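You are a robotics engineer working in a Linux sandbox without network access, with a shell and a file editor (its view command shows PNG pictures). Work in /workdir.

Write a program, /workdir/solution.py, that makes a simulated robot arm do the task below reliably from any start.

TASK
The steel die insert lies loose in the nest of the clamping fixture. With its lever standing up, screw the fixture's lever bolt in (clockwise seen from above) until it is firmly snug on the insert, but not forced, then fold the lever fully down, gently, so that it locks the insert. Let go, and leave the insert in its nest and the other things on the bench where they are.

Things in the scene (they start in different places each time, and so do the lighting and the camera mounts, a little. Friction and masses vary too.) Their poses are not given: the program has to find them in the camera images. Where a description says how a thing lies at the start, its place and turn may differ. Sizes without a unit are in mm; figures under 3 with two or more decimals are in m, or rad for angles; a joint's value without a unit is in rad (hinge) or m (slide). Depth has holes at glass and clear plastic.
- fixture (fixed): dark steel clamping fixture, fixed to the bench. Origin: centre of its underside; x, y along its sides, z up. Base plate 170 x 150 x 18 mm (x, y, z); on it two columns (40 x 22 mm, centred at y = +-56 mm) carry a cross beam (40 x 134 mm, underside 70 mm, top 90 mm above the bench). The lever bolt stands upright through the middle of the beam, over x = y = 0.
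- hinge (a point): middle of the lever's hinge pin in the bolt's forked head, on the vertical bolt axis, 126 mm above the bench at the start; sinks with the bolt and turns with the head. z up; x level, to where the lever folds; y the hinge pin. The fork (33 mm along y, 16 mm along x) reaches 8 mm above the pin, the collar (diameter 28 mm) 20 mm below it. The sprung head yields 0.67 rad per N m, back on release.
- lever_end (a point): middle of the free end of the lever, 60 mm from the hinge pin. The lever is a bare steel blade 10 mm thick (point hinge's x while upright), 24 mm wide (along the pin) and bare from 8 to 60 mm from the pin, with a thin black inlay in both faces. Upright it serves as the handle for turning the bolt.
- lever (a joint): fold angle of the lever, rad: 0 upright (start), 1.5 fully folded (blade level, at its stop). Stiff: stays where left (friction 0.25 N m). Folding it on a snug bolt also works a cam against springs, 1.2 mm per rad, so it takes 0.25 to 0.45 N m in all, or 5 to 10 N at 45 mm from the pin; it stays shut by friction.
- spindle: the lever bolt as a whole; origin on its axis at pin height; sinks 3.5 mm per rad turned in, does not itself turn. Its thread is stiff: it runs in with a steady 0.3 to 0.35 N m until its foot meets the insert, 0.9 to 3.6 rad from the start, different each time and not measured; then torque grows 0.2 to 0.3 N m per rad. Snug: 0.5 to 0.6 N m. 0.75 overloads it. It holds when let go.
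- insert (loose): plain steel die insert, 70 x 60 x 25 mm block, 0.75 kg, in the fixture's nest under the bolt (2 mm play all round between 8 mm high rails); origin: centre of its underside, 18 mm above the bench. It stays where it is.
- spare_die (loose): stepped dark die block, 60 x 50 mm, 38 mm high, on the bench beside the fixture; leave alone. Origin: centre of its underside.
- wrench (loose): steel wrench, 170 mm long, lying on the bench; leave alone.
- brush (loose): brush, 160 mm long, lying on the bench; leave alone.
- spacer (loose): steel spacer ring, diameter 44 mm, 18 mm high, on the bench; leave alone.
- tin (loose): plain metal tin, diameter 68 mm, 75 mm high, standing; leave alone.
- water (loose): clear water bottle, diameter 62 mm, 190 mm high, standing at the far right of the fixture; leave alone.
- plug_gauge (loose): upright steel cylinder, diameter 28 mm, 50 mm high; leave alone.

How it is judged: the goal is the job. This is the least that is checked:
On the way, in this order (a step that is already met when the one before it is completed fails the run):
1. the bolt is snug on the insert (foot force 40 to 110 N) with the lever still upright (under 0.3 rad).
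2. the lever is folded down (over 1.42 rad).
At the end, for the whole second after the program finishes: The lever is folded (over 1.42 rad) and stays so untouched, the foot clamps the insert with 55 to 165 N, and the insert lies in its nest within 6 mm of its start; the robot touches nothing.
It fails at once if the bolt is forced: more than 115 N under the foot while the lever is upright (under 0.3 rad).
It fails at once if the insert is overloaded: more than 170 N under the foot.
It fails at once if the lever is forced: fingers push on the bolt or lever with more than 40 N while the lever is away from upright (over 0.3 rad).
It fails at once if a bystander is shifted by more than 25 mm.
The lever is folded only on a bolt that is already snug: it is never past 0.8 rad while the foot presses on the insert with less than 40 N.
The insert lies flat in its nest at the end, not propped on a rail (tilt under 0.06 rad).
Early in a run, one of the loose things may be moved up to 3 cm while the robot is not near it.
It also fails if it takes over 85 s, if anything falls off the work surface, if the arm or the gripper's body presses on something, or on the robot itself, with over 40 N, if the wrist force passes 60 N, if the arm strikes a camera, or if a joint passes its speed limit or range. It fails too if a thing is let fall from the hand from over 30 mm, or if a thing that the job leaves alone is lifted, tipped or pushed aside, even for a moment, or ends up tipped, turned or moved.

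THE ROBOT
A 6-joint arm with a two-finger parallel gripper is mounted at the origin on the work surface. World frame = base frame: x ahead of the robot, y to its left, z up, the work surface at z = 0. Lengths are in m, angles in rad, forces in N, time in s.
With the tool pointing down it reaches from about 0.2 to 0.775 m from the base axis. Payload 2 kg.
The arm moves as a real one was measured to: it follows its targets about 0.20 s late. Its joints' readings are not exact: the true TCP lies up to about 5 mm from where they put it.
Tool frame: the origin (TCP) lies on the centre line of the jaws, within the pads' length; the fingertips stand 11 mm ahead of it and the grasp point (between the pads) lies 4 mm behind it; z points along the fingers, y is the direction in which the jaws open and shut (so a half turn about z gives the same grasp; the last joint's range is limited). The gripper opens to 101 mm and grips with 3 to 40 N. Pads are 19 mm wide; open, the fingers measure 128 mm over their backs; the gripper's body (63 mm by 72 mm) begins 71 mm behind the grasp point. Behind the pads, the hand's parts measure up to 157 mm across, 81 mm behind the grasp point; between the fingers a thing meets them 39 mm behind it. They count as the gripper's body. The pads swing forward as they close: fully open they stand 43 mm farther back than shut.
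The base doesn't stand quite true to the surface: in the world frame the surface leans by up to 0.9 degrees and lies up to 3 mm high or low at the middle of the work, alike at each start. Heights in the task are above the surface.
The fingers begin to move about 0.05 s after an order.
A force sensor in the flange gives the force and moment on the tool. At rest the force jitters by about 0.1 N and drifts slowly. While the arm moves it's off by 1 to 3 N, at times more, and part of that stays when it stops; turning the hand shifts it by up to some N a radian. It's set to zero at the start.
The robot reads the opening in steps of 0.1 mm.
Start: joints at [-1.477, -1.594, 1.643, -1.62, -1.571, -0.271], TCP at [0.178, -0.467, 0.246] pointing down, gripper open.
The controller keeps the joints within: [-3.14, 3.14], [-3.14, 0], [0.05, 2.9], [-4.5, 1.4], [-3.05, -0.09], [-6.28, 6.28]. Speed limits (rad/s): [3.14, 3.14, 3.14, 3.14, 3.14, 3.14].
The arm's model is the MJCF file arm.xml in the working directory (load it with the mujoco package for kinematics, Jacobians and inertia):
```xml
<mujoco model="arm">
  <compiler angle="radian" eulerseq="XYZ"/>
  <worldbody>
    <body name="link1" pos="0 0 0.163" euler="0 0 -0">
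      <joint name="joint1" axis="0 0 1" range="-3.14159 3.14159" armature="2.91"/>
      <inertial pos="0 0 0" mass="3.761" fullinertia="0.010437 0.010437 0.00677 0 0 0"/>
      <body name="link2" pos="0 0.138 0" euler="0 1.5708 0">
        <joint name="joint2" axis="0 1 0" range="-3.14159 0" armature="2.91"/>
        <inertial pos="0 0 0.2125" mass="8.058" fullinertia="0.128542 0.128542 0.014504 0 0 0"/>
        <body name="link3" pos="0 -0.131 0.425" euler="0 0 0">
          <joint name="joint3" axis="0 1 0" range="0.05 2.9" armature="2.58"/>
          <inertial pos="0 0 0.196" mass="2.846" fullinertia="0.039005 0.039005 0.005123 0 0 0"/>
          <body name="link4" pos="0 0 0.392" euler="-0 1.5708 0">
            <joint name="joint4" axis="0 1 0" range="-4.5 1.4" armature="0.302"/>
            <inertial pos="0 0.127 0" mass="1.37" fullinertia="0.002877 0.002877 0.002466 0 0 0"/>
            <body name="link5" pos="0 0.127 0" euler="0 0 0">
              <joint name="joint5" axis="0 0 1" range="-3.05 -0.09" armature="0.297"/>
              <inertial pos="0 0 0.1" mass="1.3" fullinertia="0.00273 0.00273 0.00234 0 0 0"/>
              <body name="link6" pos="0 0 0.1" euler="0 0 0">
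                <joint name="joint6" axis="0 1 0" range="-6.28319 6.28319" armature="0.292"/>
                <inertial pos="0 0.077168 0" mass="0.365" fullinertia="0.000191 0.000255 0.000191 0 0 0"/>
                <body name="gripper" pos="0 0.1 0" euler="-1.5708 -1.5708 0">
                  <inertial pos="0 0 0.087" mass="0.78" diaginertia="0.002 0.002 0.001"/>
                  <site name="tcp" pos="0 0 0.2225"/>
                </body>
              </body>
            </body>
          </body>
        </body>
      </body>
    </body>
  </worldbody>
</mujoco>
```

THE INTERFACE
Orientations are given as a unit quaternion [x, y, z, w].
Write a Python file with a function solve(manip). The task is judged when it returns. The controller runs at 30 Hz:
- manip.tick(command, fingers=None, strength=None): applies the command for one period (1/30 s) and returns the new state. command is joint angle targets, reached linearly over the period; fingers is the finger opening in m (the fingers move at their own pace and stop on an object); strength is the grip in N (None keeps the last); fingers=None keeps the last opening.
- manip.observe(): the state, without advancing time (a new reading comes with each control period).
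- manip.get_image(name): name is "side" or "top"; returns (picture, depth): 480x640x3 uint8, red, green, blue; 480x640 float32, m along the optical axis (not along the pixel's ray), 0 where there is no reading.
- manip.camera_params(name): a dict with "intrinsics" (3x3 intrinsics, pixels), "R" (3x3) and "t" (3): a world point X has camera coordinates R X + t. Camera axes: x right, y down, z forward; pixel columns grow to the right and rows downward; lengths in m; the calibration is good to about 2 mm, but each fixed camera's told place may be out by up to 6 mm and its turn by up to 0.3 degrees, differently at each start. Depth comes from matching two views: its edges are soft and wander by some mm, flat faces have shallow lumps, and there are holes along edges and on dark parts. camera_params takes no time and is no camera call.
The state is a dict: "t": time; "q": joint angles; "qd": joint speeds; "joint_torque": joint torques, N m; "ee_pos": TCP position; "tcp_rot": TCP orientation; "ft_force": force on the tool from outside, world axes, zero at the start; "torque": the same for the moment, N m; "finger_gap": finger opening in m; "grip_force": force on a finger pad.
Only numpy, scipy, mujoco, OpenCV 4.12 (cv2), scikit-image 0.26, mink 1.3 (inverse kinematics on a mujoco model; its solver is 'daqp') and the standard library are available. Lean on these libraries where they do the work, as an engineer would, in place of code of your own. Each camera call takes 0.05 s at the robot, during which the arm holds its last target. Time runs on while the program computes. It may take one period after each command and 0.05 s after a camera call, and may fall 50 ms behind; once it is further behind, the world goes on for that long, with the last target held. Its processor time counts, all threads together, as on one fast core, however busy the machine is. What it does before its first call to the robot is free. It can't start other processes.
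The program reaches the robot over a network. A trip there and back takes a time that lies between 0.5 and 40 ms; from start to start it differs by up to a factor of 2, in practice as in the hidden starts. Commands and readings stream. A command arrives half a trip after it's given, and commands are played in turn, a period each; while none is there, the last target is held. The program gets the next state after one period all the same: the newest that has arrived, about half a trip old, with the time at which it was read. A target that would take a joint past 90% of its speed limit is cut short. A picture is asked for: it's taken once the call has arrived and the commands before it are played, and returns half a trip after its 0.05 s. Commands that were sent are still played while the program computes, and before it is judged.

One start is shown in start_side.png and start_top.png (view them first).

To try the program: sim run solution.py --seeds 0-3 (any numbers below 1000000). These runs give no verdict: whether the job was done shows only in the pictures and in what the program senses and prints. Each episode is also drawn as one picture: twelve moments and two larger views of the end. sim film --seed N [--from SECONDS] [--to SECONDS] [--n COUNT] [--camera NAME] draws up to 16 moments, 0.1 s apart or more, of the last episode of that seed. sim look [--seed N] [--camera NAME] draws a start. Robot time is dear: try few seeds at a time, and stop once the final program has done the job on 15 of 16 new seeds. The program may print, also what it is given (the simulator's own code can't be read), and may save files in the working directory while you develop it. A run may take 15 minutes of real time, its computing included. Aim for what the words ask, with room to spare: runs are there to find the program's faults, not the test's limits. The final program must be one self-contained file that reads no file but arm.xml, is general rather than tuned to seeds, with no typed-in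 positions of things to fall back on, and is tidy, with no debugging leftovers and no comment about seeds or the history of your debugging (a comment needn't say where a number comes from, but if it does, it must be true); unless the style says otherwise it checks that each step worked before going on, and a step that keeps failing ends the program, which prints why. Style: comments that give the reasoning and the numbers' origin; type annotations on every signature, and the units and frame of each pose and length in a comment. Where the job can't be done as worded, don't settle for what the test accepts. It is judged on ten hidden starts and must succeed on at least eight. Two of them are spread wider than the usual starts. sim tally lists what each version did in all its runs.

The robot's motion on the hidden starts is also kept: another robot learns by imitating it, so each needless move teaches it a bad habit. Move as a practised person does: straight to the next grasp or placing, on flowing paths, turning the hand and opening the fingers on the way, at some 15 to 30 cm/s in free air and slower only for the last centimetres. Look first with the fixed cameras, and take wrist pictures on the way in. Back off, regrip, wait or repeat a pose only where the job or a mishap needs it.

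View /workdir/start_side.png

View /workdir/start_top.png

```bash
cd /workdir; ls -la; cat arm.xml | head -5; sim --help; sim run --help; nproc; python -V
```

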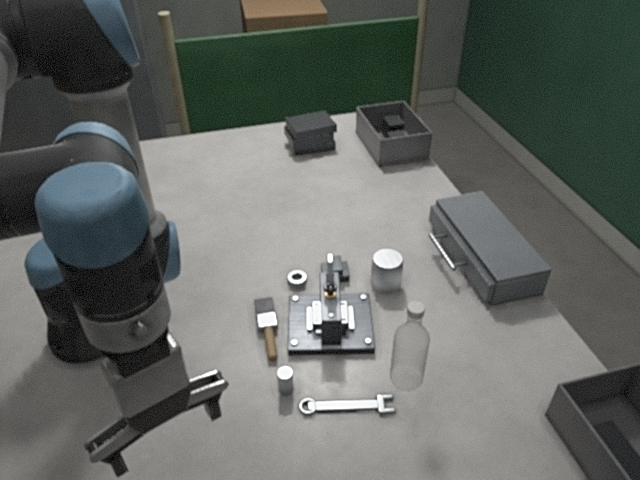

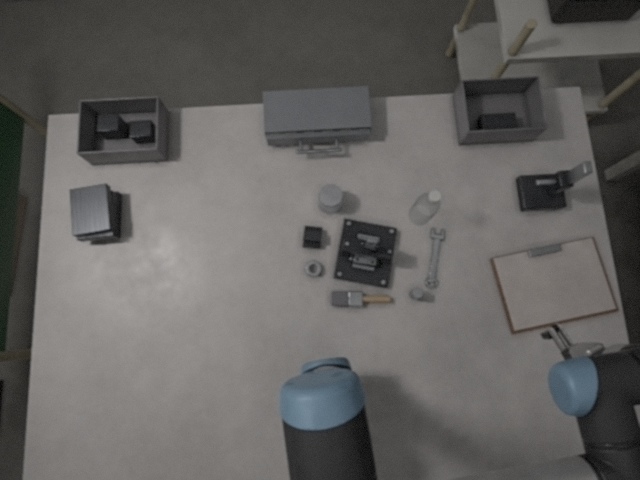

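```text
total 808
drwxr-xr-x  3 agent agent   4096 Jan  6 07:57 .
drwxr-xr-x 23 root  root    4096 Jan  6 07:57 ..
-rw-r--r--  1 agent agent   1909 Jan  1  1970 arm.xml
drwxr-xr-x  2 agent agent   4096 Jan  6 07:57 pics
-rw-r--r--  1 agent agent 458496 Jan  1  1970 start_side.png
-rw-r--r--  1 agent agent 350351 Jan  1  1970 start_top.png
<mujoco model="arm">
  <compiler angle="radian" eulerseq="XYZ"/>
  <worldbody>
    <body name="link1" pos="0 0 0.163" euler="0 0 -0">
      <joint name="joint1" axis="0 0 1" range="-3.14159 3.14159" armature="2.91"/>
usage: sim [-h] {run,look,film,tally} ...

positional arguments:
  {run,look,film,tally}

options:
  -h, --help            show this help message and exit
usage: sim run [-h] [--seeds SEEDS] [--film] program

positional arguments:
  program

options:
  -h, --help     show this help message and exit
  --seeds SEEDS
  --film
4
Python 3.13.15
```

```bash
cd /workdir; mkdir -p data; sim look --help; sim film --help; cat > cap.py <<'E'
import numpy as np, pickle, time, os
def solve(manip):
    s=manip.observe(); print(s)
    d={'s':s}
    for c in ('side','top'):
        d[c]=[manip.get_image(c) for _ in range(3)]
        d[c+'_p']=manip.camera_params(c)
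    print(d['side_p'],d['top_p'],manip.observe()['t'])
    n=len(os.listdir('data'))
    pickle.dump(d,open(f'data/c{time.time_ns()}.pkl','wb'))
E
sim run cap.py --seeds 0-1; ls data pics; sim tally
```

```text
usage: sim look [-h] [--seed SEED] [--camera CAMERA]

options:
  -h, --help       show this help message and exit
  --seed SEED
  --camera CAMERA
usage: sim film [-h] [--seed SEED] [--from START] [--to STOP] [--n N]
                [--camera CAMERA]

options:
  -h, --help       show this help message and exit
  --seed SEED
  --from START
  --to STOP
  --n N
  --camera CAMERA
seed 0: ran (1.77 s)
  peaks (forces smoothed over 0.04 s; joint_speed as a share of its limit): {'wrist_N': 0.03, 'joint_speed': 0.0}
  printed:
    {'t': 0.0, 'q': array([-1.477296, -1.5939  ,  1.6434  , -1.6203  , -1.5708  , -0.271308]), 'qd': array([ 0.00151329, -0.00086193, -0.00295225, -0.00118154, -0.00223284,
           -0.0002967 ]), 'joint_torque': array([ 1.69649469e-01, -2.09839349e+01, -2.25284315e+01, -2.41850812e+00,
            2.49443848e-02,  3.93784050e-03]), 'ee_pos': array([ 0.17838729, -0.4670881 ,  0.24599387]), 'tcp_rot': array([ 8.23641379e-01, -5.67110994e-01, -2.30610156e-07,  2.58709042e-06]), 'ft_force': array([0., 0., 0.]), 'torque': array([-2.82509628e-05, -3.97500072e-04,  2.40451927e-04]), 'grip_force': 0.0, 'finger_gap': 0.10082}
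    {'intrinsics': array([[546.37133032,   0.        , 321.62354617],
           [  0.        , 546.37133032, 237.88005554],
           [  0.        ,   0.        ,   1.        ]]), 'R': array([[ 0.97254911, -0.23255404, -0.00817613],
           [-0.14918538, -0.59616301, -0.7888811 ],
           [ 0.17858318,  0.76844537, -0.61449146]]), 't': array([-0.48599127,  0.18396185,  1.1154058 ])} {'intrinsics': array([[453.17719619,   0.        , 320.17394315],
           [  0.        , 453.17719619, 237.53916318],
           [  0.        ,   0.        ,   1.        ]]), 'R': array([[-0.02436565, -0.99967059, -0.00806362],
           [-0.97747862,  0.02551453, -0.20948643],
           [ 0.20962316,  0.00277775, -0.97777831]]), 't': array([0.02621403, 0.51769751, 1.16178361])} 0.4583
seed 1: ran (1.71 s)
  peaks (forces smoothed over 0.04 s; joint_speed as a share of its limit): {'wrist_N': 0.03, 'joint_speed': 0.0}
  printed:
    {'t': 0.0, 'q': array([-1.477296, -1.5939  ,  1.6434  , -1.6203  , -1.5708  , -0.271296]), 'qd': array([-4.99400665e-04,  5.56871405e-04, -2.52298302e-03, -9.13479422e-05,
            3.36784748e-03,  2.24285441e-03]), 'joint_torque': array([ 1.71773850e-01, -2.09967810e+01, -2.25235829e+01, -2.41705328e+00,
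            3.57697576e-02,  9.14199294e-03]), 'ee_pos': array([ 0.17838729, -0.4670881 ,  0.24599387]), 'tcp_rot': array([ 8.23637976e-01, -5.67115936e-01, -2.30594634e-07,  2.58709180e-06]), 'ft_force': array([0., 0., 0.]), 'torque': array([0.00460725, 0.00307132, 0.00173606]), 'grip_force': 0.0, 'finger_gap': 0.10082}
    {'intrinsics': array([[546.37133032,   0.        , 321.62354617],
           [  0.        , 546.37133032, 237.88005554],
           [  0.        ,   0.        ,   1.        ]]), 'R': array([[ 0.96663818, -0.25348744, -0.03680684],
           [-0.18631547, -0.59720881, -0.78014626],
           [ 0.17577591,  0.76097684, -0.62451347]]), 't': array([-0.47419141,  0.20679589,  1.11637352])} {'intrinsics': array([[453.17719619,   0.        , 320.17394315],
           [  0.        , 453.17719619, 237.53916318],
           [  0.        ,   0.        ,   1.        ]]), 'R': array([[-0.03887477, -0.99912432, -0.0154711 ],
           [-0.97535413,  0.04130611, -0.21674437],
           [ 0.21719362,  0.00666392, -0.9761058 ]]), 't': array([0.04934174, 0.51342894, 1.18219418])} 0.4
2 run
data:
c1799222407708355979.pkl
c1799222407765779842.pkl

pics:
version 1, cap.py: 2 runs, on seeds 0-1; peak wrist force 0 N, highest fall 0 mm, largest shift of a thing to be left alone 0 mm
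The program as it stands hasn't run.
```

```bash
cd /workdir; cat > cap.py <<'E'
import numpy as np, pickle, time, os
def solve(manip):
    d={'s':manip.observe()}
    for c in ('side','top'):
        d[c]=[manip.get_image(c) for _ in range(4)]
        d[c+'_p']=manip.camera_params(c)
    pickle.dump(d,open(f'data/c{time.time_ns()}.pkl','wb'))
E
sim run cap.py --seeds 2-7 | grep seed
cat > v.py <<'E'
import pickle,glob,numpy as np,cv2
fs=sorted(glob.glob('data/c*.pkl'))
def cloud(dep,p):
    K=p['intrinsics'];v,u=np.mgrid[:480,:640]
    X=np.stack([(u-K[0,2])/K[0,0]*dep,(v-K[1,2])/K[1,1]*dep,dep],-1)
    return (X-p['t'])@p['R']
rows=[]
for f in fs:
    d=pickle.load(open(f,'rb'))
    row=[]
    for c in ('side','top'):
        p=d[c+'_p']; im,dep=d[c][0]
        print(c,-p['R'].T@p['t'],end=' ')
        row.append(im[...,::-1])
    print()
    rows.append(np.hstack(row))
cv2.imwrite('a.png',cv2.resize(np.hstack([np.vstack(rows[:4]),np.vstack(rows[4:8])]),None,fx=.75,fy=.75,interpolation=cv2.INTER_AREA))
E
python v.py
```

View /workdir/a.png

```text
seed 2: ran (1.85 s)
seed 3: ran (1.83 s)
seed 4: ran (1.89 s)
seed 5: ran (1.82 s)
seed 6: ran (1.92 s)
seed 7: ran (1.94 s)
side [ 0.30066923 -0.84623563  0.84106785] top [0.24592816 0.02021274 1.26599279] 
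side [ 0.30090208 -0.8604764   0.82655784] top [0.26314021 0.00976944 1.24462879] 
side [ 0.28046112 -0.8366276   0.82768211] top [0.27047112 0.02033293 1.27187382] 
side [ 0.2837713  -0.84958046  0.84672736] top [0.25575713 0.0321105  1.25698977] 
side [ 0.31650132 -0.87346621  0.85522695] top [0.24703054 0.00708947 1.2692868 ] 
side [ 0.2972447  -0.84243719  0.8628976 ] top [0.25743075 0.03713586 1.27124651] 
side [ 0.30123787 -0.85999513  0.83981914] top [0.28295342 0.00609965 1.2588635 ] 
side [ 0.282746   -0.86486101  0.84722078] top [0.24250285 0.01088309 1.24999783]
```

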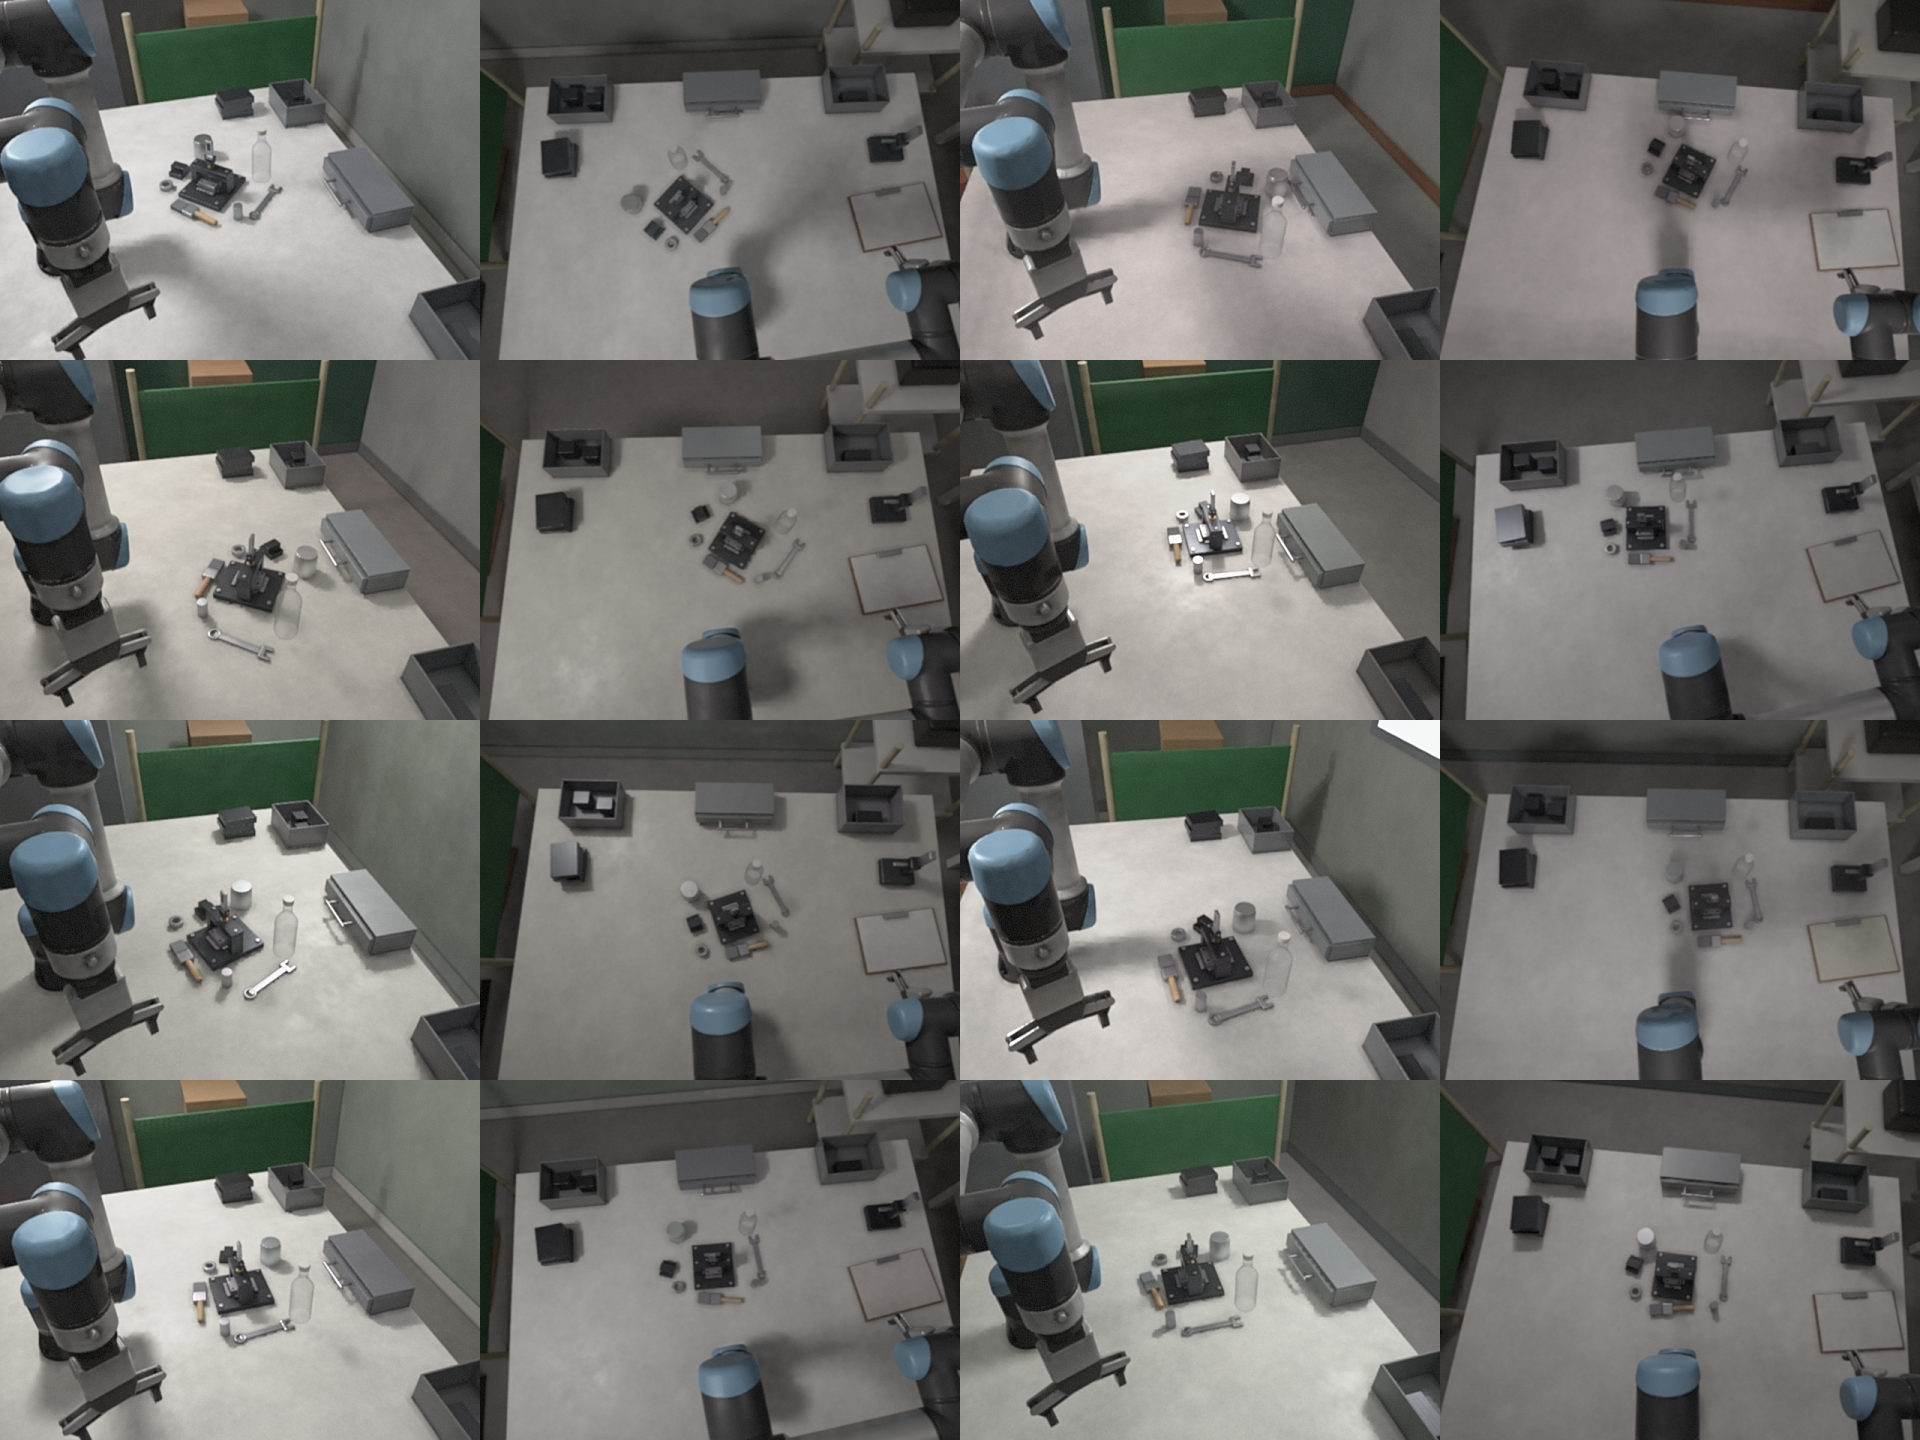

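```bash
cd /workdir; cat > v2.py <<'E'
import pickle,glob,numpy as np,cv2
from v import cloud,fs
ctr=[(278,243),(342,245),(325,250),(350,192),(333,258),(363,248),(311,247),(313,260)] # rough top px
ctr=[(271,272),(333,226),(341,237),(276,224),(336,261),(360,248),(311,247),(313,260)]
order=[0,2,4,6,1,3,5,7]
ctr=[(271,272),(341,237),(336,261),(311,247),(333,226),(276,224),(360,248),(313,260)]
R=[[],[],[],[]]
for f,(u,v) in zip(fs,ctr):
    d=pickle.load(open(f,'rb'))
    p=d['top_p'];K=p['intrinsics'];o=-p['R'].T@p['t'];r=p['R'].T@np.linalg.solve(K,[u,v,1]);X=o+r*(0.02-o[2])/r[2];X[2]=.09
    print(X)
    for i,(c,h) in enumerate((('side',55),('top',45))):
        p=d[c+'_p'];x=p['intrinsics']@(p['R']@X+p['t']);u,v=(x[:2]/x[2]).astype(int)
        im=np.mean([a[0] for a in d[c]],0).astype(np.uint8)[...,::-1]
        im=np.clip(255*(im/255.)**.7,0,255).astype(np.uint8)
        dep=d[c][0][1];z=cloud(dep,p)[...,2]
        zc=cv2.applyColorMap(np.clip((z+.01)/.21*255,0,255).astype(np.uint8),cv2.COLORMAP_TURBO);zc[dep==0]=0
        R[2*i].append(cv2.resize(im[v-h:v+h,u-h:u+h],(480,480),interpolation=cv2.INTER_CUBIC))
        R[2*i+1].append(cv2.resize(zc[v-h:v+h,u-h:u+h],(480,480),interpolation=cv2.INTER_NEAREST))
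cv2.imwrite('a.png',np.vstack([np.hstack(r[:4]) for r in R]))
cv2.imwrite('b.png',np.vstack([np.hstack(r[4:]) for r in R]))
E
python v2.py | tail -8
```

View /workdir/a.png

View /workdir/b.png

```text
[0.43107544 0.16886446 0.09      ]
[ 0.5257065  -0.04432154  0.09      ]
[ 0.437996   -0.00462392  0.09      ]
[0.49193147 0.0433373  0.09      ]
[0.56206764 0.00061495 0.09      ]
[0.58135437 0.13451212 0.09      ]
[ 0.50099146 -0.09897311  0.09      ]
[0.45751738 0.05303726 0.09      ]
```

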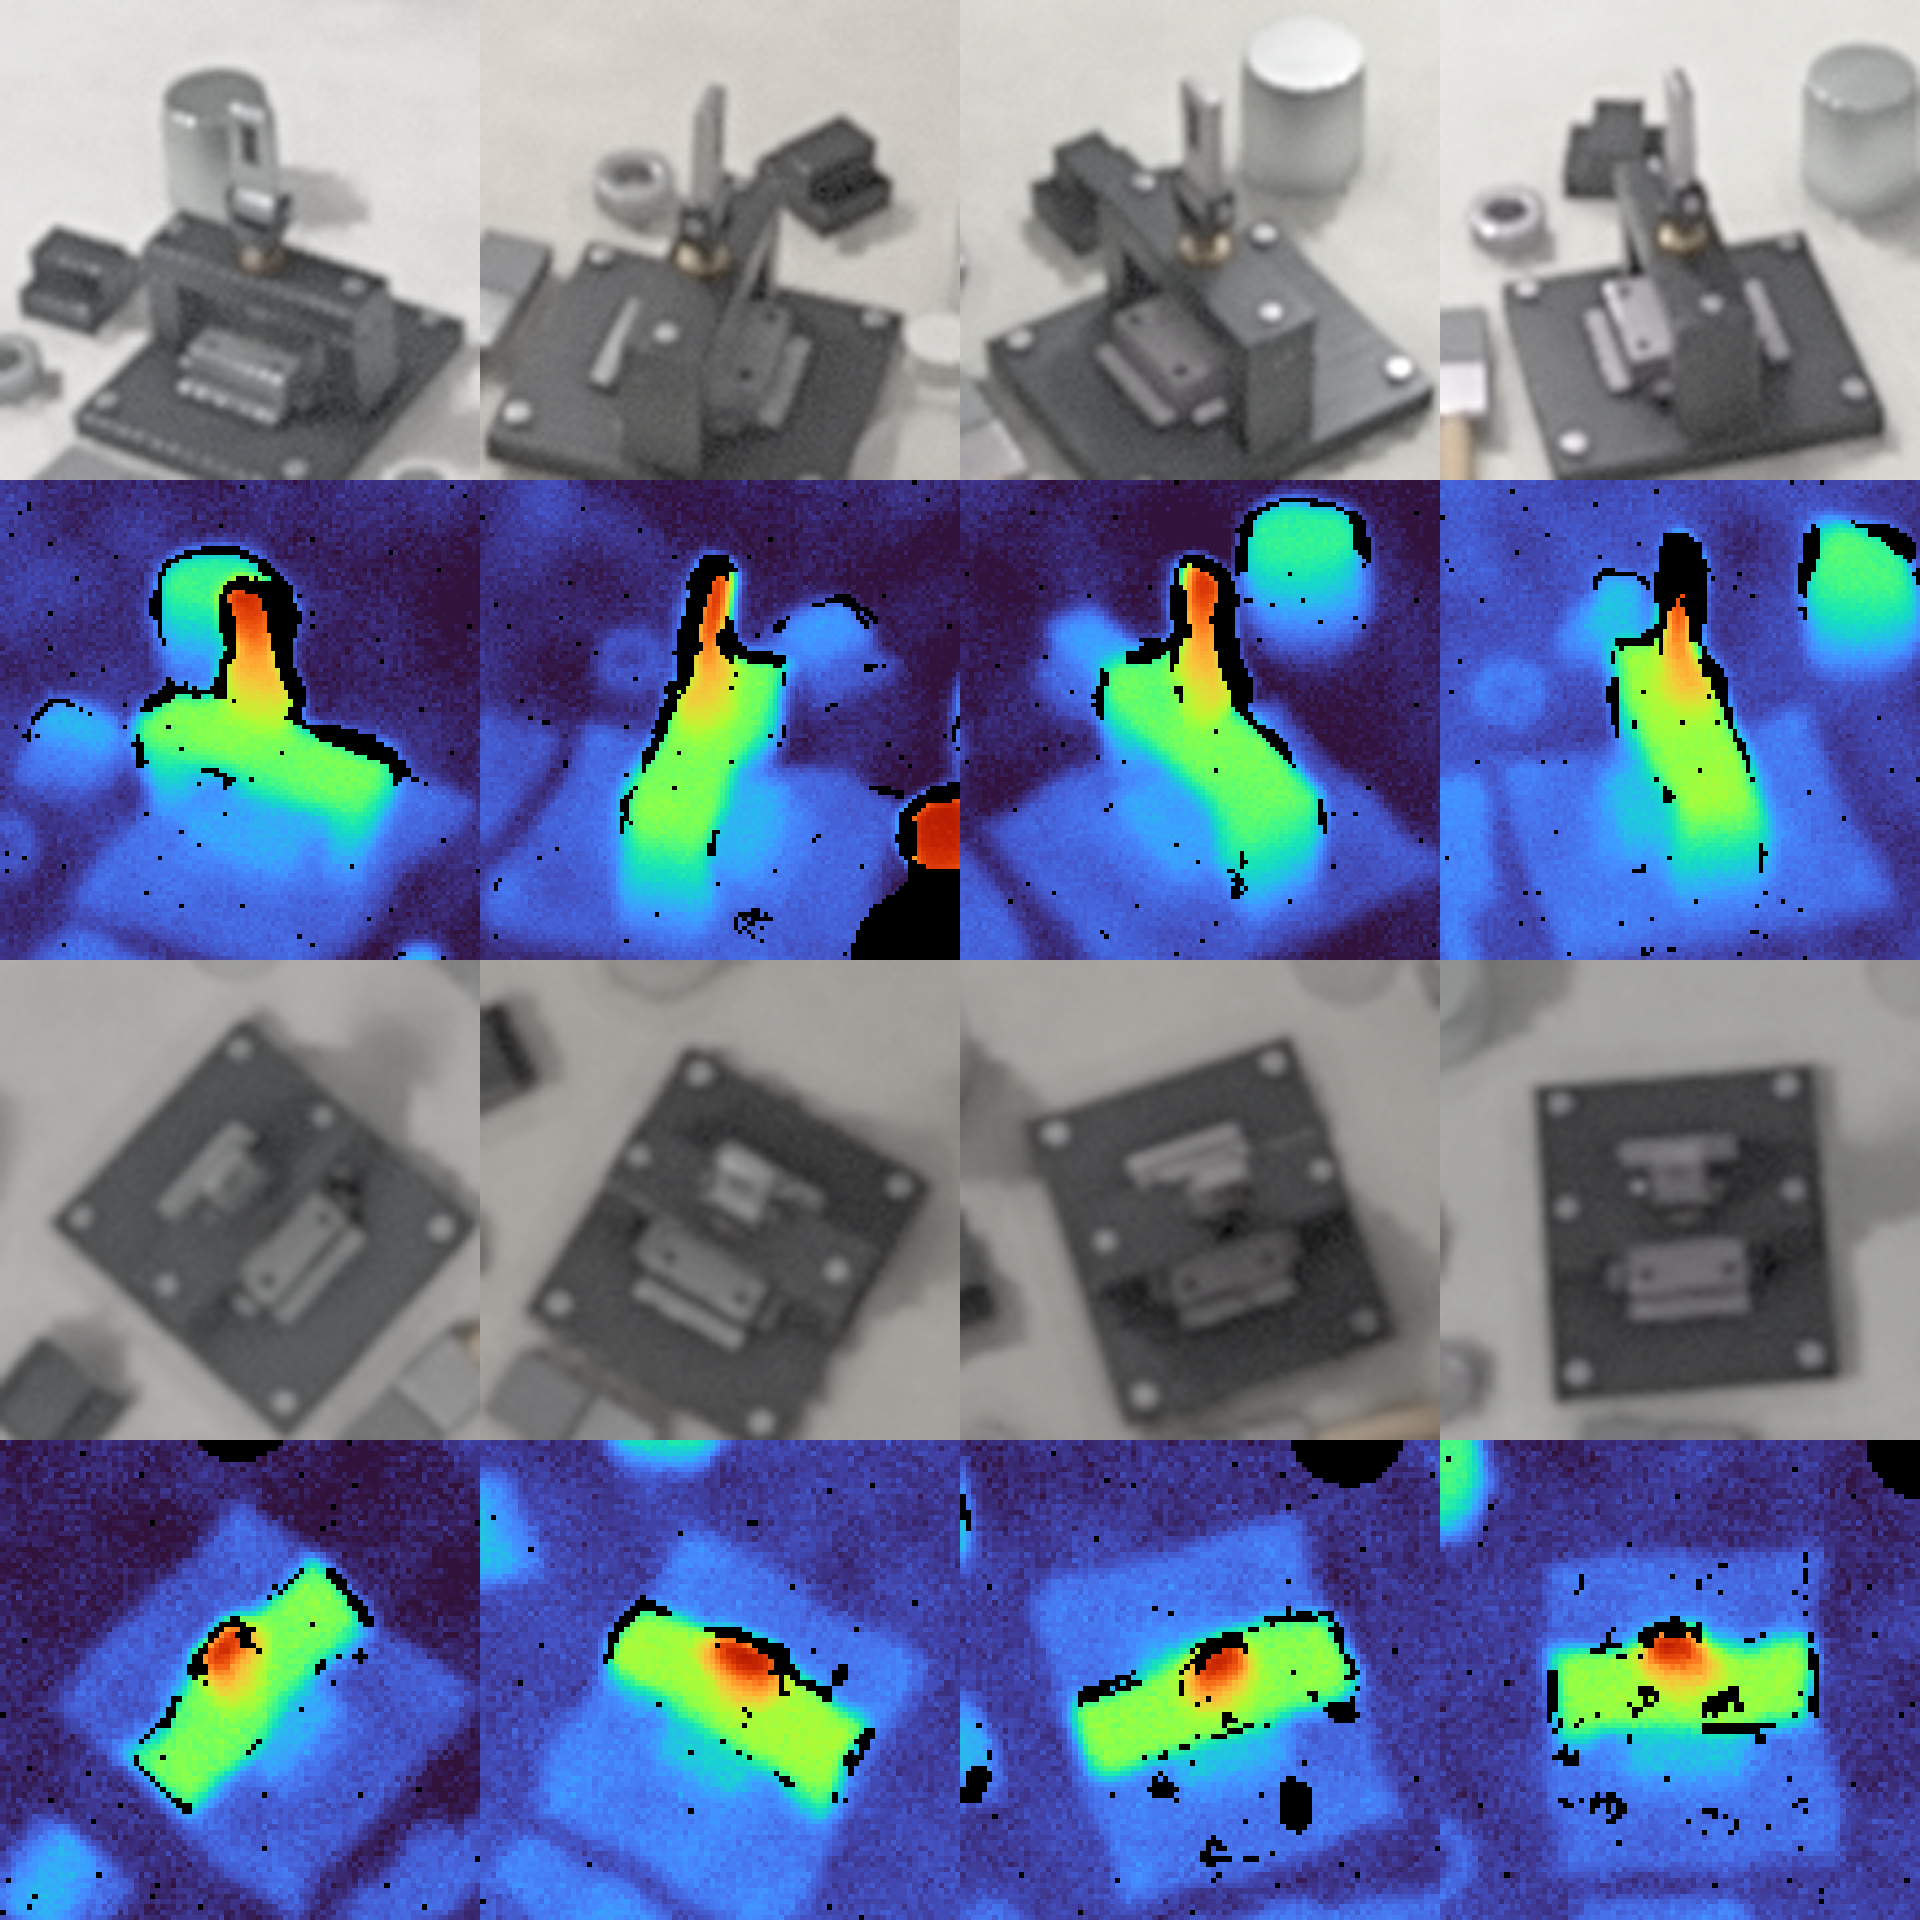

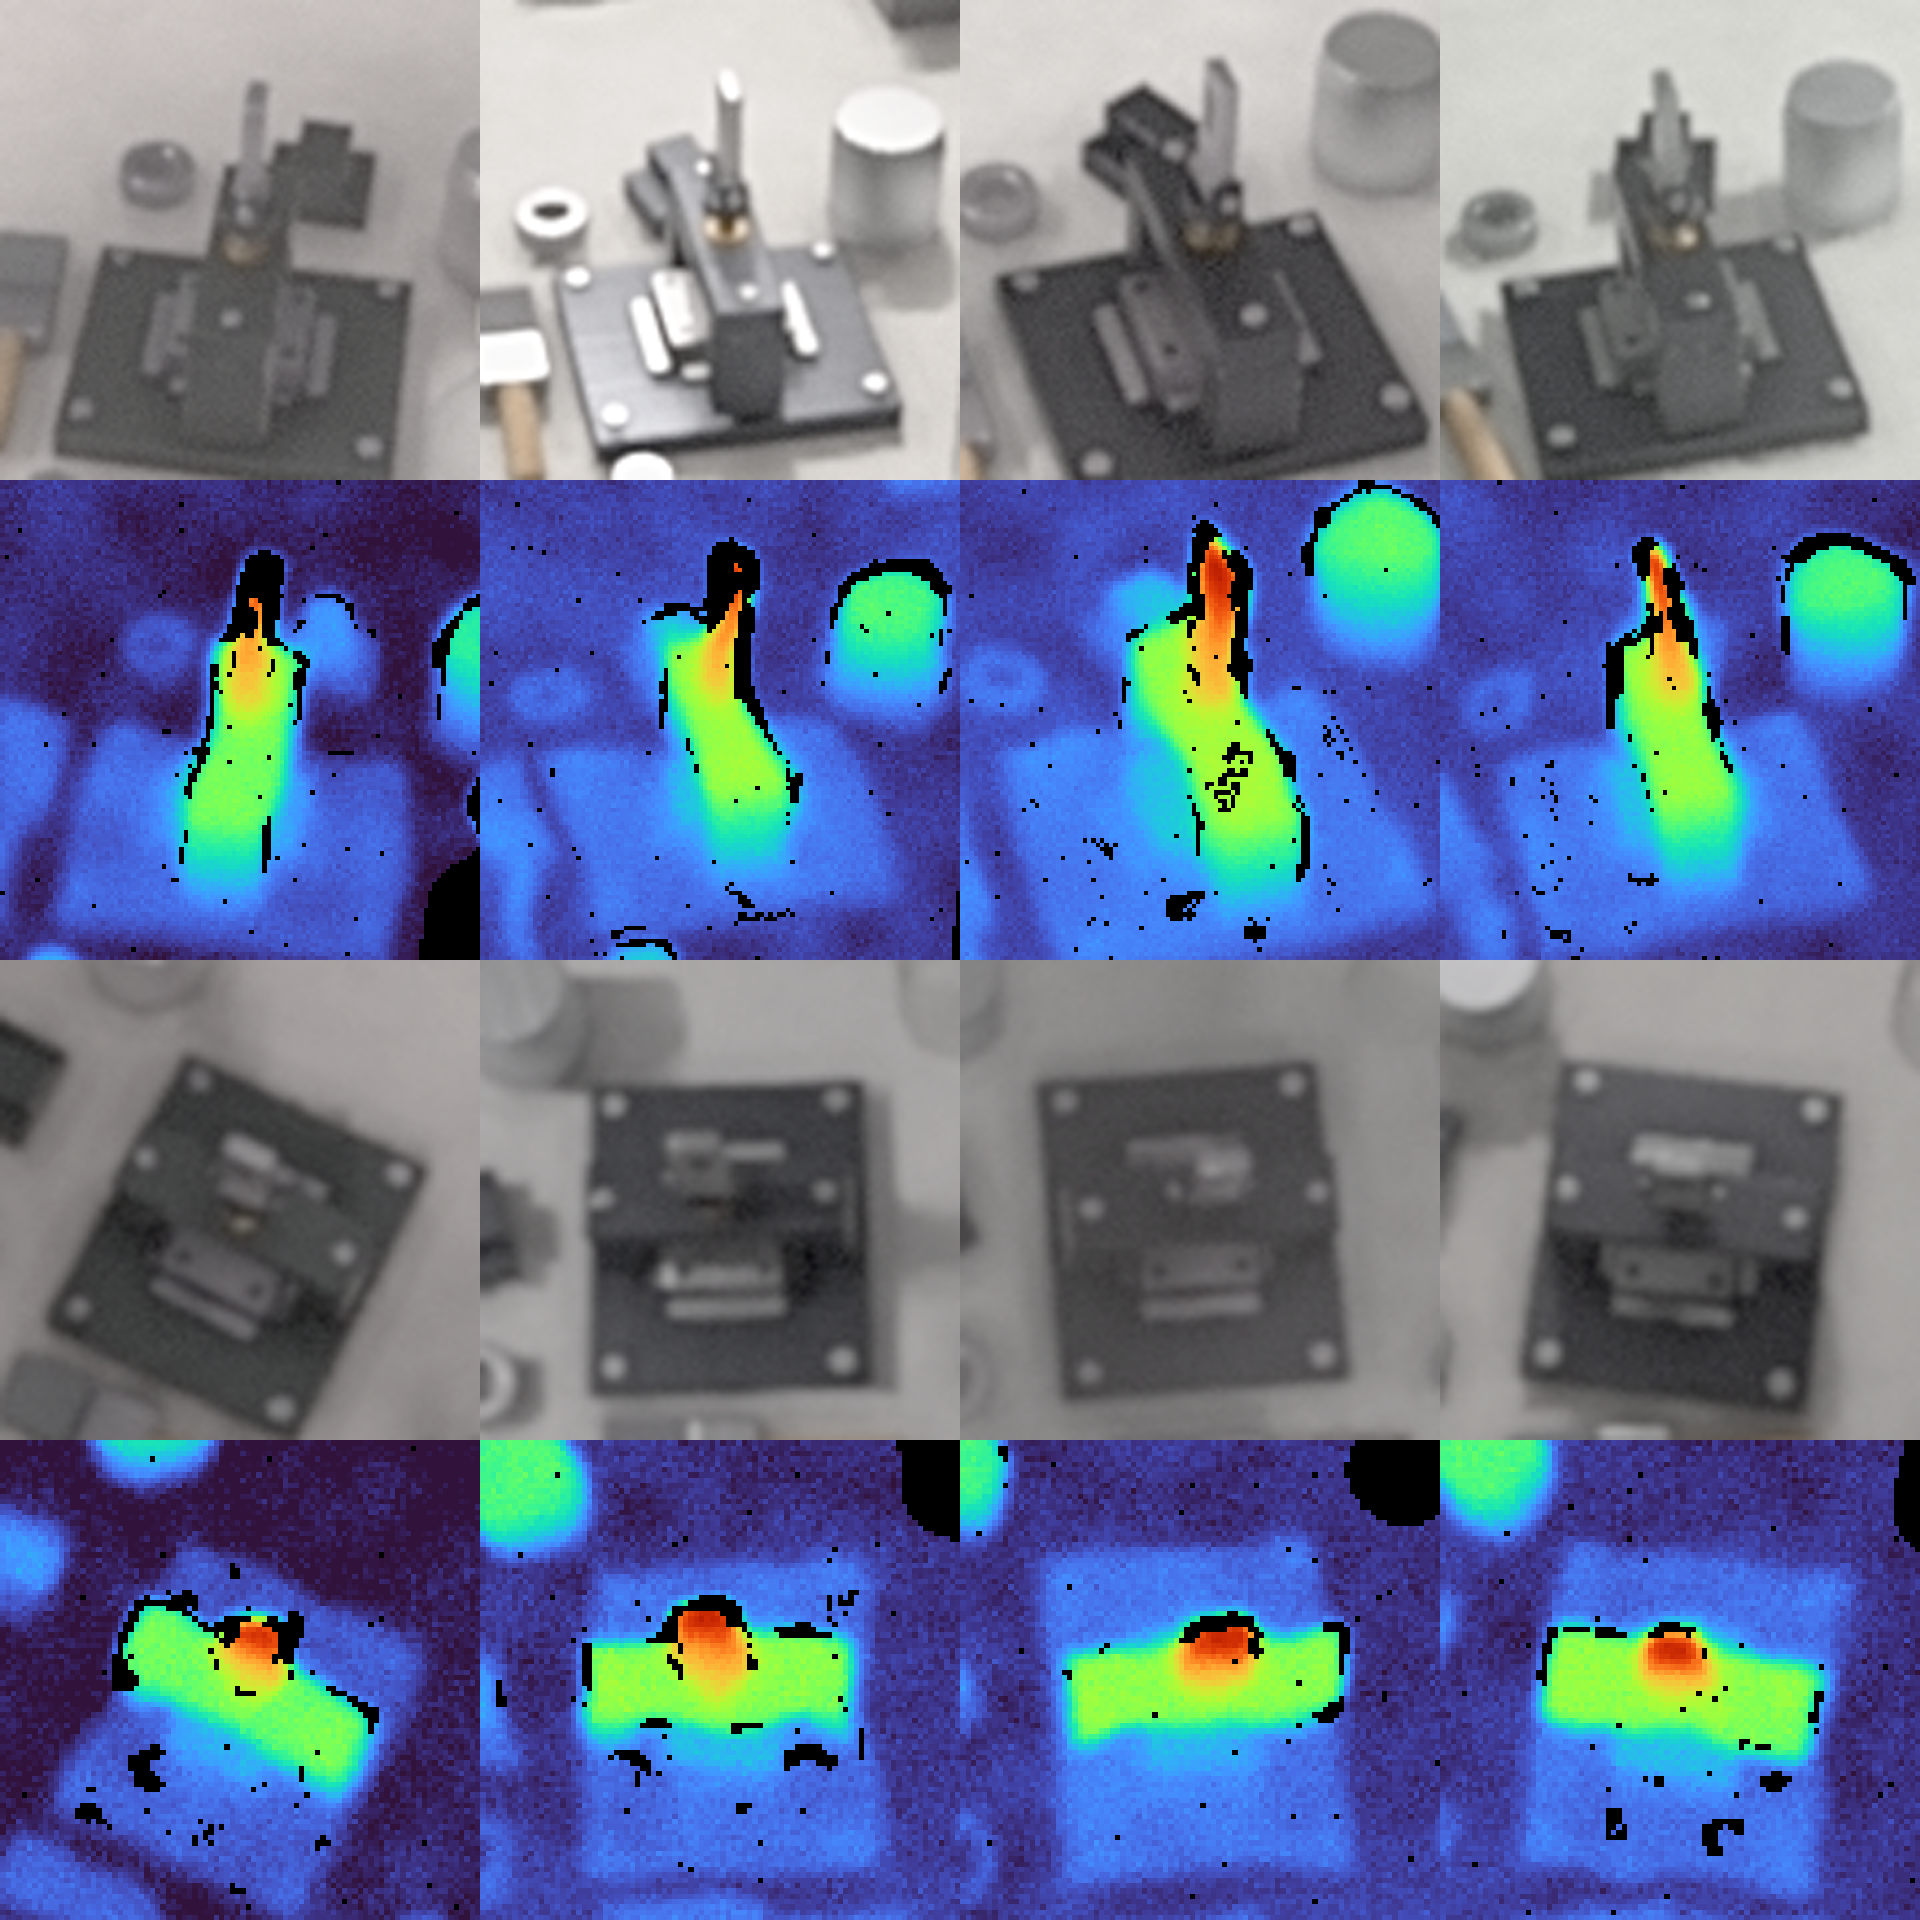

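```bash
cd /workdir; cat > per.py <<'E'
import numpy as np, cv2, pickle, glob, time
from scipy import ndimage, optimize
def cloud(dep,p):
    K=p['intrinsics'];v,u=np.mgrid[:480,:640]
    X=np.stack([(u-K[0,2])/K[0,0]*dep,(v-K[1,2])/K[1,1]*dep,dep],-1)
    return ((X-p['t'])@p['R'])[dep>0]
def proj(X,p):
    x=(X@p['R'].T+p['t'])@p['intrinsics'].T
    return x[...,:2]/x[...,2:]
def plane(P):
    P=P[(np.abs(P[:,2])<.03)&(P[:,0]>.2)&(P[:,0]<.8)&(np.abs(P[:,1])<.4)][::7]
    A=np.c_[P[:,0]-.5,P[:,1],np.ones(len(P))];k=np.ones(len(P),bool)
    for tol in(.012,.007,.005,.005):
        c=np.linalg.lstsq(A[k],P[k,2],rcond=None)[0];k=np.abs(A@c-P[:,2])<tol
    return c
def coarse(P):
    g=.004;x0,y0=.15,-.5;n=(190,250)
    ij=np.floor((P[:,:2]-[x0,y0])/g).astype(int);k=(ij>=0).all(1)&(ij<n).all(1)&(P[:,2]<.22)&(P[:,2]>-.03)
    H=np.full(n,-1,np.float32);np.maximum.at(H,tuple(ij[k].T),P[k,2])
    idx=ndimage.distance_transform_edt(H<-.5,return_distances=False,return_indices=True);H=np.minimum(H[tuple(idx)],.12)
    a=np.arange(-26,27)*g;X,Y=np.meshgrid(a,a,indexing='ij');best=[]
    for yaw in np.arange(-90,90,5)*np.pi/180:
        x=np.abs(X*np.cos(yaw)+Y*np.sin(yaw));y=np.abs(-X*np.sin(yaw)+Y*np.cos(yaw))
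        T=np.select([np.hypot(x,y)<.014,(x<.02)&(y<.067),(x<.035)&(y<.03),(x<.085)&(y<.075)],[.12,.09,.043,.018],0).astype(np.float32)
        r=cv2.matchTemplate(H,T,cv2.TM_CCOEFF_NORMED);i,j=np.unravel_index(r.argmax(),r.shape)
        best.append((r[i,j],x0+(i+26.5)*g,y0+(j+26.5)*g,yaw))
    return max(best)
if __name__=='__main__':
  T=[];S=[]
  for f in sorted(glob.glob('data/c*.pkl')):
    d=pickle.load(open(f,'rb'));t=time.time()
    P=cloud(d['top'][0][1],d['top_p']);c=plane(P);P[:,2]-=c[0]*(P[:,0]-.5)+c[1]*P[:,1]+c[2]
    b=coarse(P);print(np.round(b,4),c.round(4),plane(cloud(d['side'][0][1],d['side_p'])).round(4),time.time()-t)
    a=np.arange(-120,120)*.001;X,Y=np.meshgrid(a,a);_,x,y,w=b
    for cam,L in(('top',T),('side',S)):
      r=[]
      for z in(.02,.092):
        W=np.stack([x+X*np.cos(w)-Y*np.sin(w),y+X*np.sin(w)+Y*np.cos(w),X*0+z],-1);uv=proj(W,d[cam+'_p']).astype(np.float32)
        r.append(cv2.remap(d[cam][0][0],uv[...,0],uv[...,1],cv2.INTER_CUBIC)[...,::-1])
      L.append(np.vstack(r))
  cv2.imwrite('a.png',np.vstack([np.hstack(T),np.hstack(S)]))
E
python per.py
```

View /workdir/a.png

```text
[0.924  0.436  0.17   0.7854] [-0.0163  0.0121 -0.0079] [-0.0162  0.007  -0.0054] 0.16797351837158203
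[ 0.9318  0.524  -0.046  -0.6109] [-0.0144  0.0076  0.0062] [-0.0182  0.0096 -0.0039] 0.09462976455688477
[ 0.9427  0.436  -0.01    0.3491] [-0.0142  0.0033  0.0004] [-0.0148  0.0027 -0.0074] 0.09091043472290039
[ 0.9345  0.496   0.046  -0.0873] [-0.0138  0.0058 -0.    ] [-0.0135  0.0102  0.0037] 0.09461617469787598
[ 0.9026  0.568   0.002  -0.4363] [-0.0157  0.0066 -0.0056] [-0.0162  0.0096 -0.004 ] 0.10079431533813477
[ 0.8902  0.588   0.138  -0.0873] [-0.0101  0.0073  0.0002] [-0.0088  0.0091  0.0018] 0.08165192604064941
[ 0.9308  0.508  -0.102   0.1745] [-0.0132  0.0018  0.001 ] [-0.0107  0.0066  0.0053] 0.0856618881225586
[ 0.8994  0.456   0.054  -0.0873] [-0.0109  0.0055 -0.0002] [-0.0156  0.0072  0.001 ] 0.11872696876525879
```

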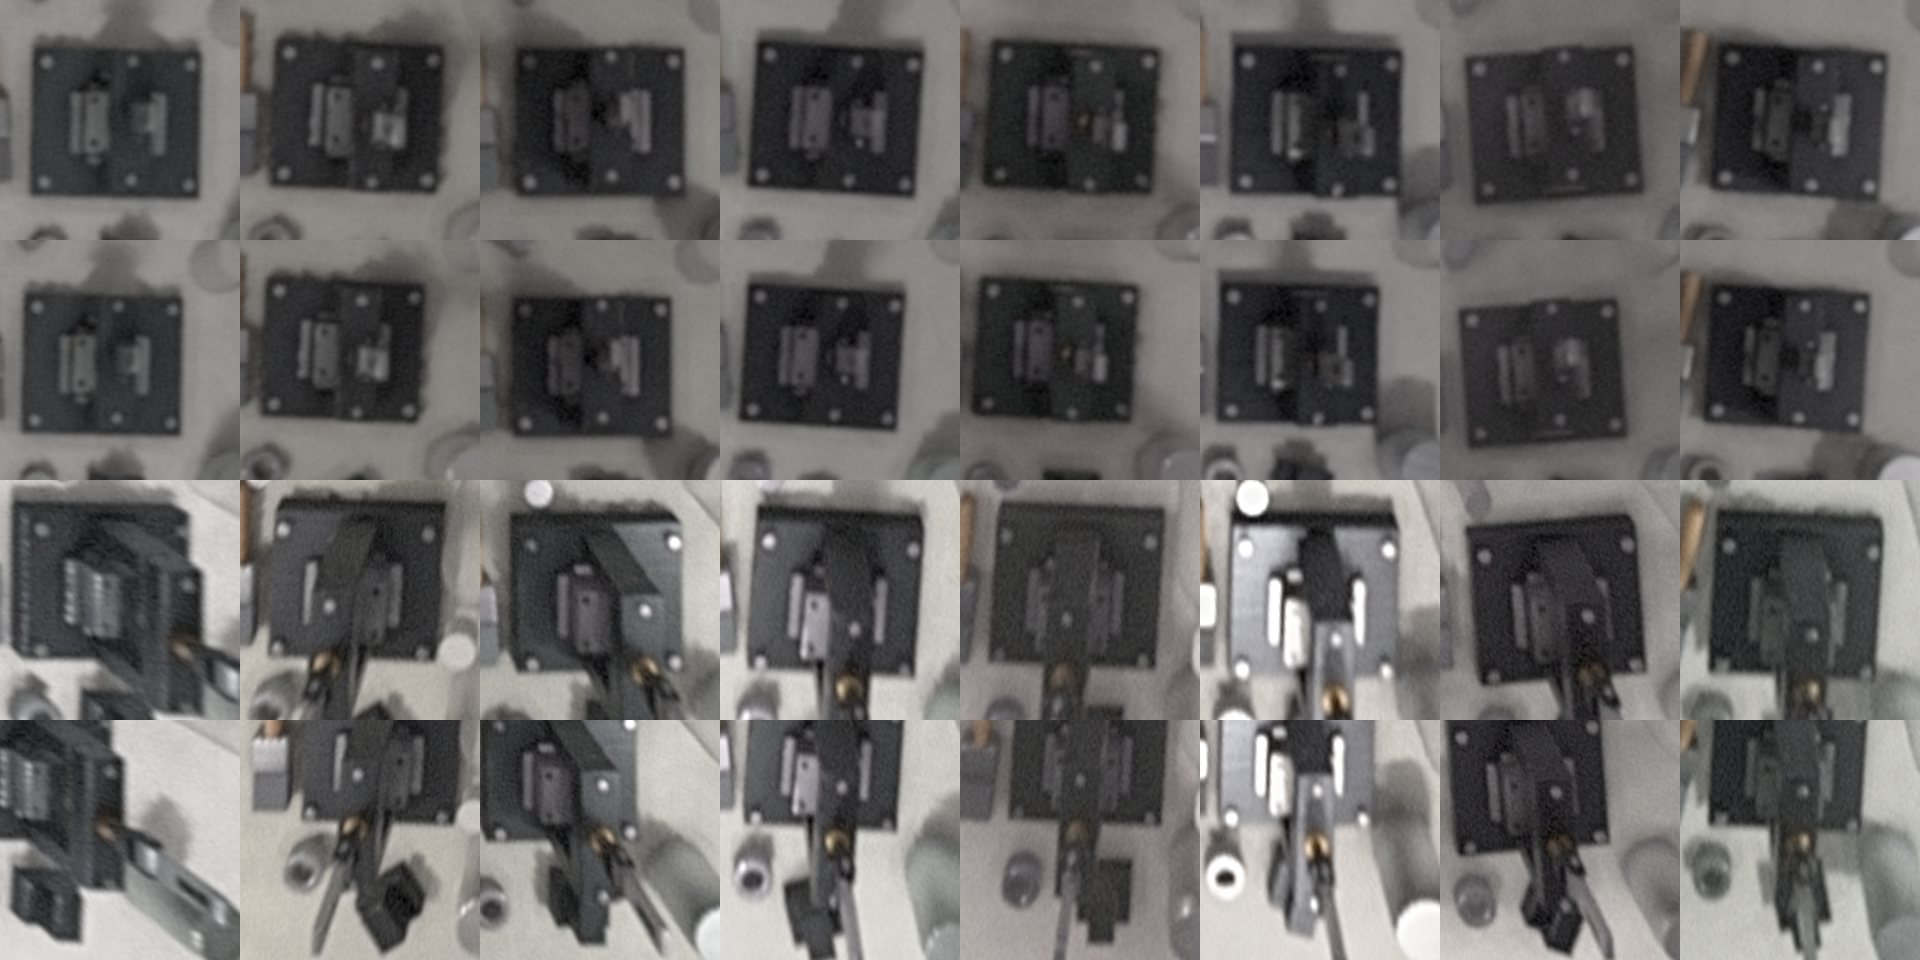

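```bash
cd /workdir; cat > per2.py <<'E'
from per import *
SC=np.array([[sx*.072,sy*.062,.02] for sx in(-1,1) for sy in(-1,1)]+[[0,-.056,.092],[0,.056,.092]])
def blob(im):
    g=np.log(cv2.GaussianBlur(im.astype(np.float32).mean(2),(0,0),1.0)+10)
    k=cv2.getStructuringElement(cv2.MORPH_ELLIPSE,(11,11))
    return cv2.GaussianBlur(cv2.morphologyEx(g,cv2.MORPH_TOPHAT,k),(0,0),1.0)
def screws(poses,c):
    x,y,w=[poses[...,i,None] for i in range(3)]
    X=x+SC[:,0]*np.cos(w)-SC[:,1]*np.sin(w);Y=y+SC[:,0]*np.sin(w)+SC[:,1]*np.cos(w)
    Z=c[0]*(X-.5)+c[1]*Y+c[2]+SC[:,2]
    return np.stack([X-c[0]*SC[:,2],Y-c[1]*SC[:,2],Z],-1)
def refine(im,p,c,g):
    B=blob(im);g=np.array(g)
    for span in([.016,.016,.2],[.002,.002,.025]):
        G=g+np.stack(np.meshgrid(*[np.linspace(-s,s,17) for s in span]),-1).reshape(-1,3)
        uv=proj(screws(G,c),p);s=ndimage.map_coordinates(B,[uv[...,1],uv[...,0]],order=1)
        i=np.sqrt(s).sum(1).argmax();g=G[i]
    return g,s[i]
if __name__=='__main__':
 for f in sorted(glob.glob('data/c*.pkl')):
    d=pickle.load(open(f,'rb'));t=time.time()
    P=cloud(d['top'][0][1],d['top_p']);c=plane(P);P[:,2]-=c[0]*(P[:,0]-.5)+c[1]*P[:,1]+c[2]
    b=coarse(P);cs=plane(cloud(d['side'][0][1],d['side_p']))
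    print(np.round(b[1:],4))
    for cam,cc in(('top',c),('side',cs)):
      for k in(0,1):
        g,s=refine(d[cam][k][0],d[cam+'_p'],cc,b[1:]);print('  ',cam,g.round(4),round(cc@[g[0]-.5,g[1],1],4),s.round(2))
E
python per2.py
```

```text
[0.436  0.17   0.7854]
   top [0.4318 0.171  0.801 ] -0.0047 [0.39 0.31 0.26 0.2  0.3  0.34]
   top [0.4318 0.171  0.801 ] -0.0047 [0.38 0.28 0.26 0.19 0.29 0.34]
   side [0.4362 0.1608 0.7916] -0.0032 [0.42 0.12 0.14 0.45 0.33 0.07]
   side [0.4362 0.1608 0.7916] -0.0032 [0.43 0.12 0.13 0.46 0.33 0.07]
[ 0.524  -0.046  -0.6109]
   top [ 0.5182 -0.0475 -0.5577] 0.0055 [0.44 0.3  0.3  0.26 0.47 0.31]
   top [ 0.518  -0.0477 -0.5609] 0.0056 [0.44 0.31 0.3  0.27 0.46 0.31]
   side [ 0.514  -0.043  -0.5671] -0.0046 [0.52 0.11 0.57 0.2  0.46 0.26]
   side [ 0.514  -0.043  -0.5671] -0.0046 [0.52 0.1  0.57 0.2  0.45 0.26]
[ 0.436  -0.01    0.3491]
   top [ 0.4365 -0.0078  0.3397] 0.0013 [0.32 0.44 0.26 0.45 0.36 0.47]
   top [ 0.4365 -0.0078  0.3397] 0.0013 [0.32 0.44 0.27 0.44 0.36 0.45]
   side [ 0.439  -0.      0.3459] -0.0065 [0.37 0.34 0.34 0.33 0.46 0.5 ]
   side [ 0.439  -0.      0.3459] -0.0065 [0.38 0.34 0.34 0.32 0.45 0.49]
[ 0.496   0.046  -0.0873]
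   top [ 0.4925  0.0453 -0.0185] 0.0003 [0.48 0.44 0.35 0.2  0.54 0.45]
   top [ 0.4925  0.0453 -0.0185] 0.0003 [0.44 0.44 0.35 0.21 0.54 0.44]
   side [ 0.4912  0.0473 -0.0185] 0.0043 [0.55 0.42 0.45 0.03 0.48 0.29]
   side [ 0.4912  0.0473 -0.0185] 0.0043 [0.55 0.42 0.46 0.03 0.46 0.29]
[ 0.568   0.002  -0.4363]
   top [ 0.5622  0.0018 -0.3801] -0.0065 [0.38 0.41 0.28 0.17 0.41 0.33]
   top [ 0.5622  0.0018 -0.3801] -0.0065 [0.39 0.41 0.27 0.17 0.42 0.33]
   side [ 0.5625  0.0068 -0.3676] -0.005 [0.29 0.03 0.39 0.18 0.35 0.23]
   side [ 0.5625  0.0065 -0.3676] -0.005 [0.26 0.04 0.4  0.18 0.34 0.24]
[ 0.588   0.138  -0.0873]
   top [ 0.586   0.1408 -0.0654] 0.0004 [0.61 0.39 0.3  0.32 0.43 0.37]
   top [ 0.586   0.1408 -0.0654] 0.0004 [0.62 0.4  0.3  0.32 0.41 0.36]
   side [ 0.5828  0.1448 -0.0685] 0.0024 [0.18 0.34 0.42 0.32 0.41 0.25]
   side [ 0.5828  0.1448 -0.0685] 0.0024 [0.19 0.34 0.42 0.33 0.41 0.25]
[ 0.508  -0.102   0.1745]
   top [ 0.5018 -0.099   0.0995] 0.0008 [0.32 0.29 0.26 0.25 0.28 0.35]
   top [ 0.5018 -0.099   0.0995] 0.0008 [0.33 0.3  0.26 0.25 0.3  0.37]
   side [ 0.5045 -0.0977  0.0995] 0.0046 [0.56 0.3  0.51 0.14 0.64 0.6 ]
   side [ 0.5048 -0.0975  0.0995] 0.0046 [0.58 0.28 0.55 0.14 0.63 0.61]
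[ 0.456   0.054  -0.0873]
   top [ 0.4565  0.056  -0.0279] 0.0006 [0.55 0.39 0.32 0.33 0.4  0.39]
   top [ 0.4565  0.056  -0.0279] 0.0006 [0.55 0.39 0.3  0.33 0.4  0.37]
   side [ 0.4547  0.063  -0.0466] 0.0022 [0.65 0.22 0.4  0.08 0.32 0.32]
   side [ 0.4552  0.0623 -0.0404] 0.0022 [0.66 0.21 0.37 0.08 0.35 0.31]
```

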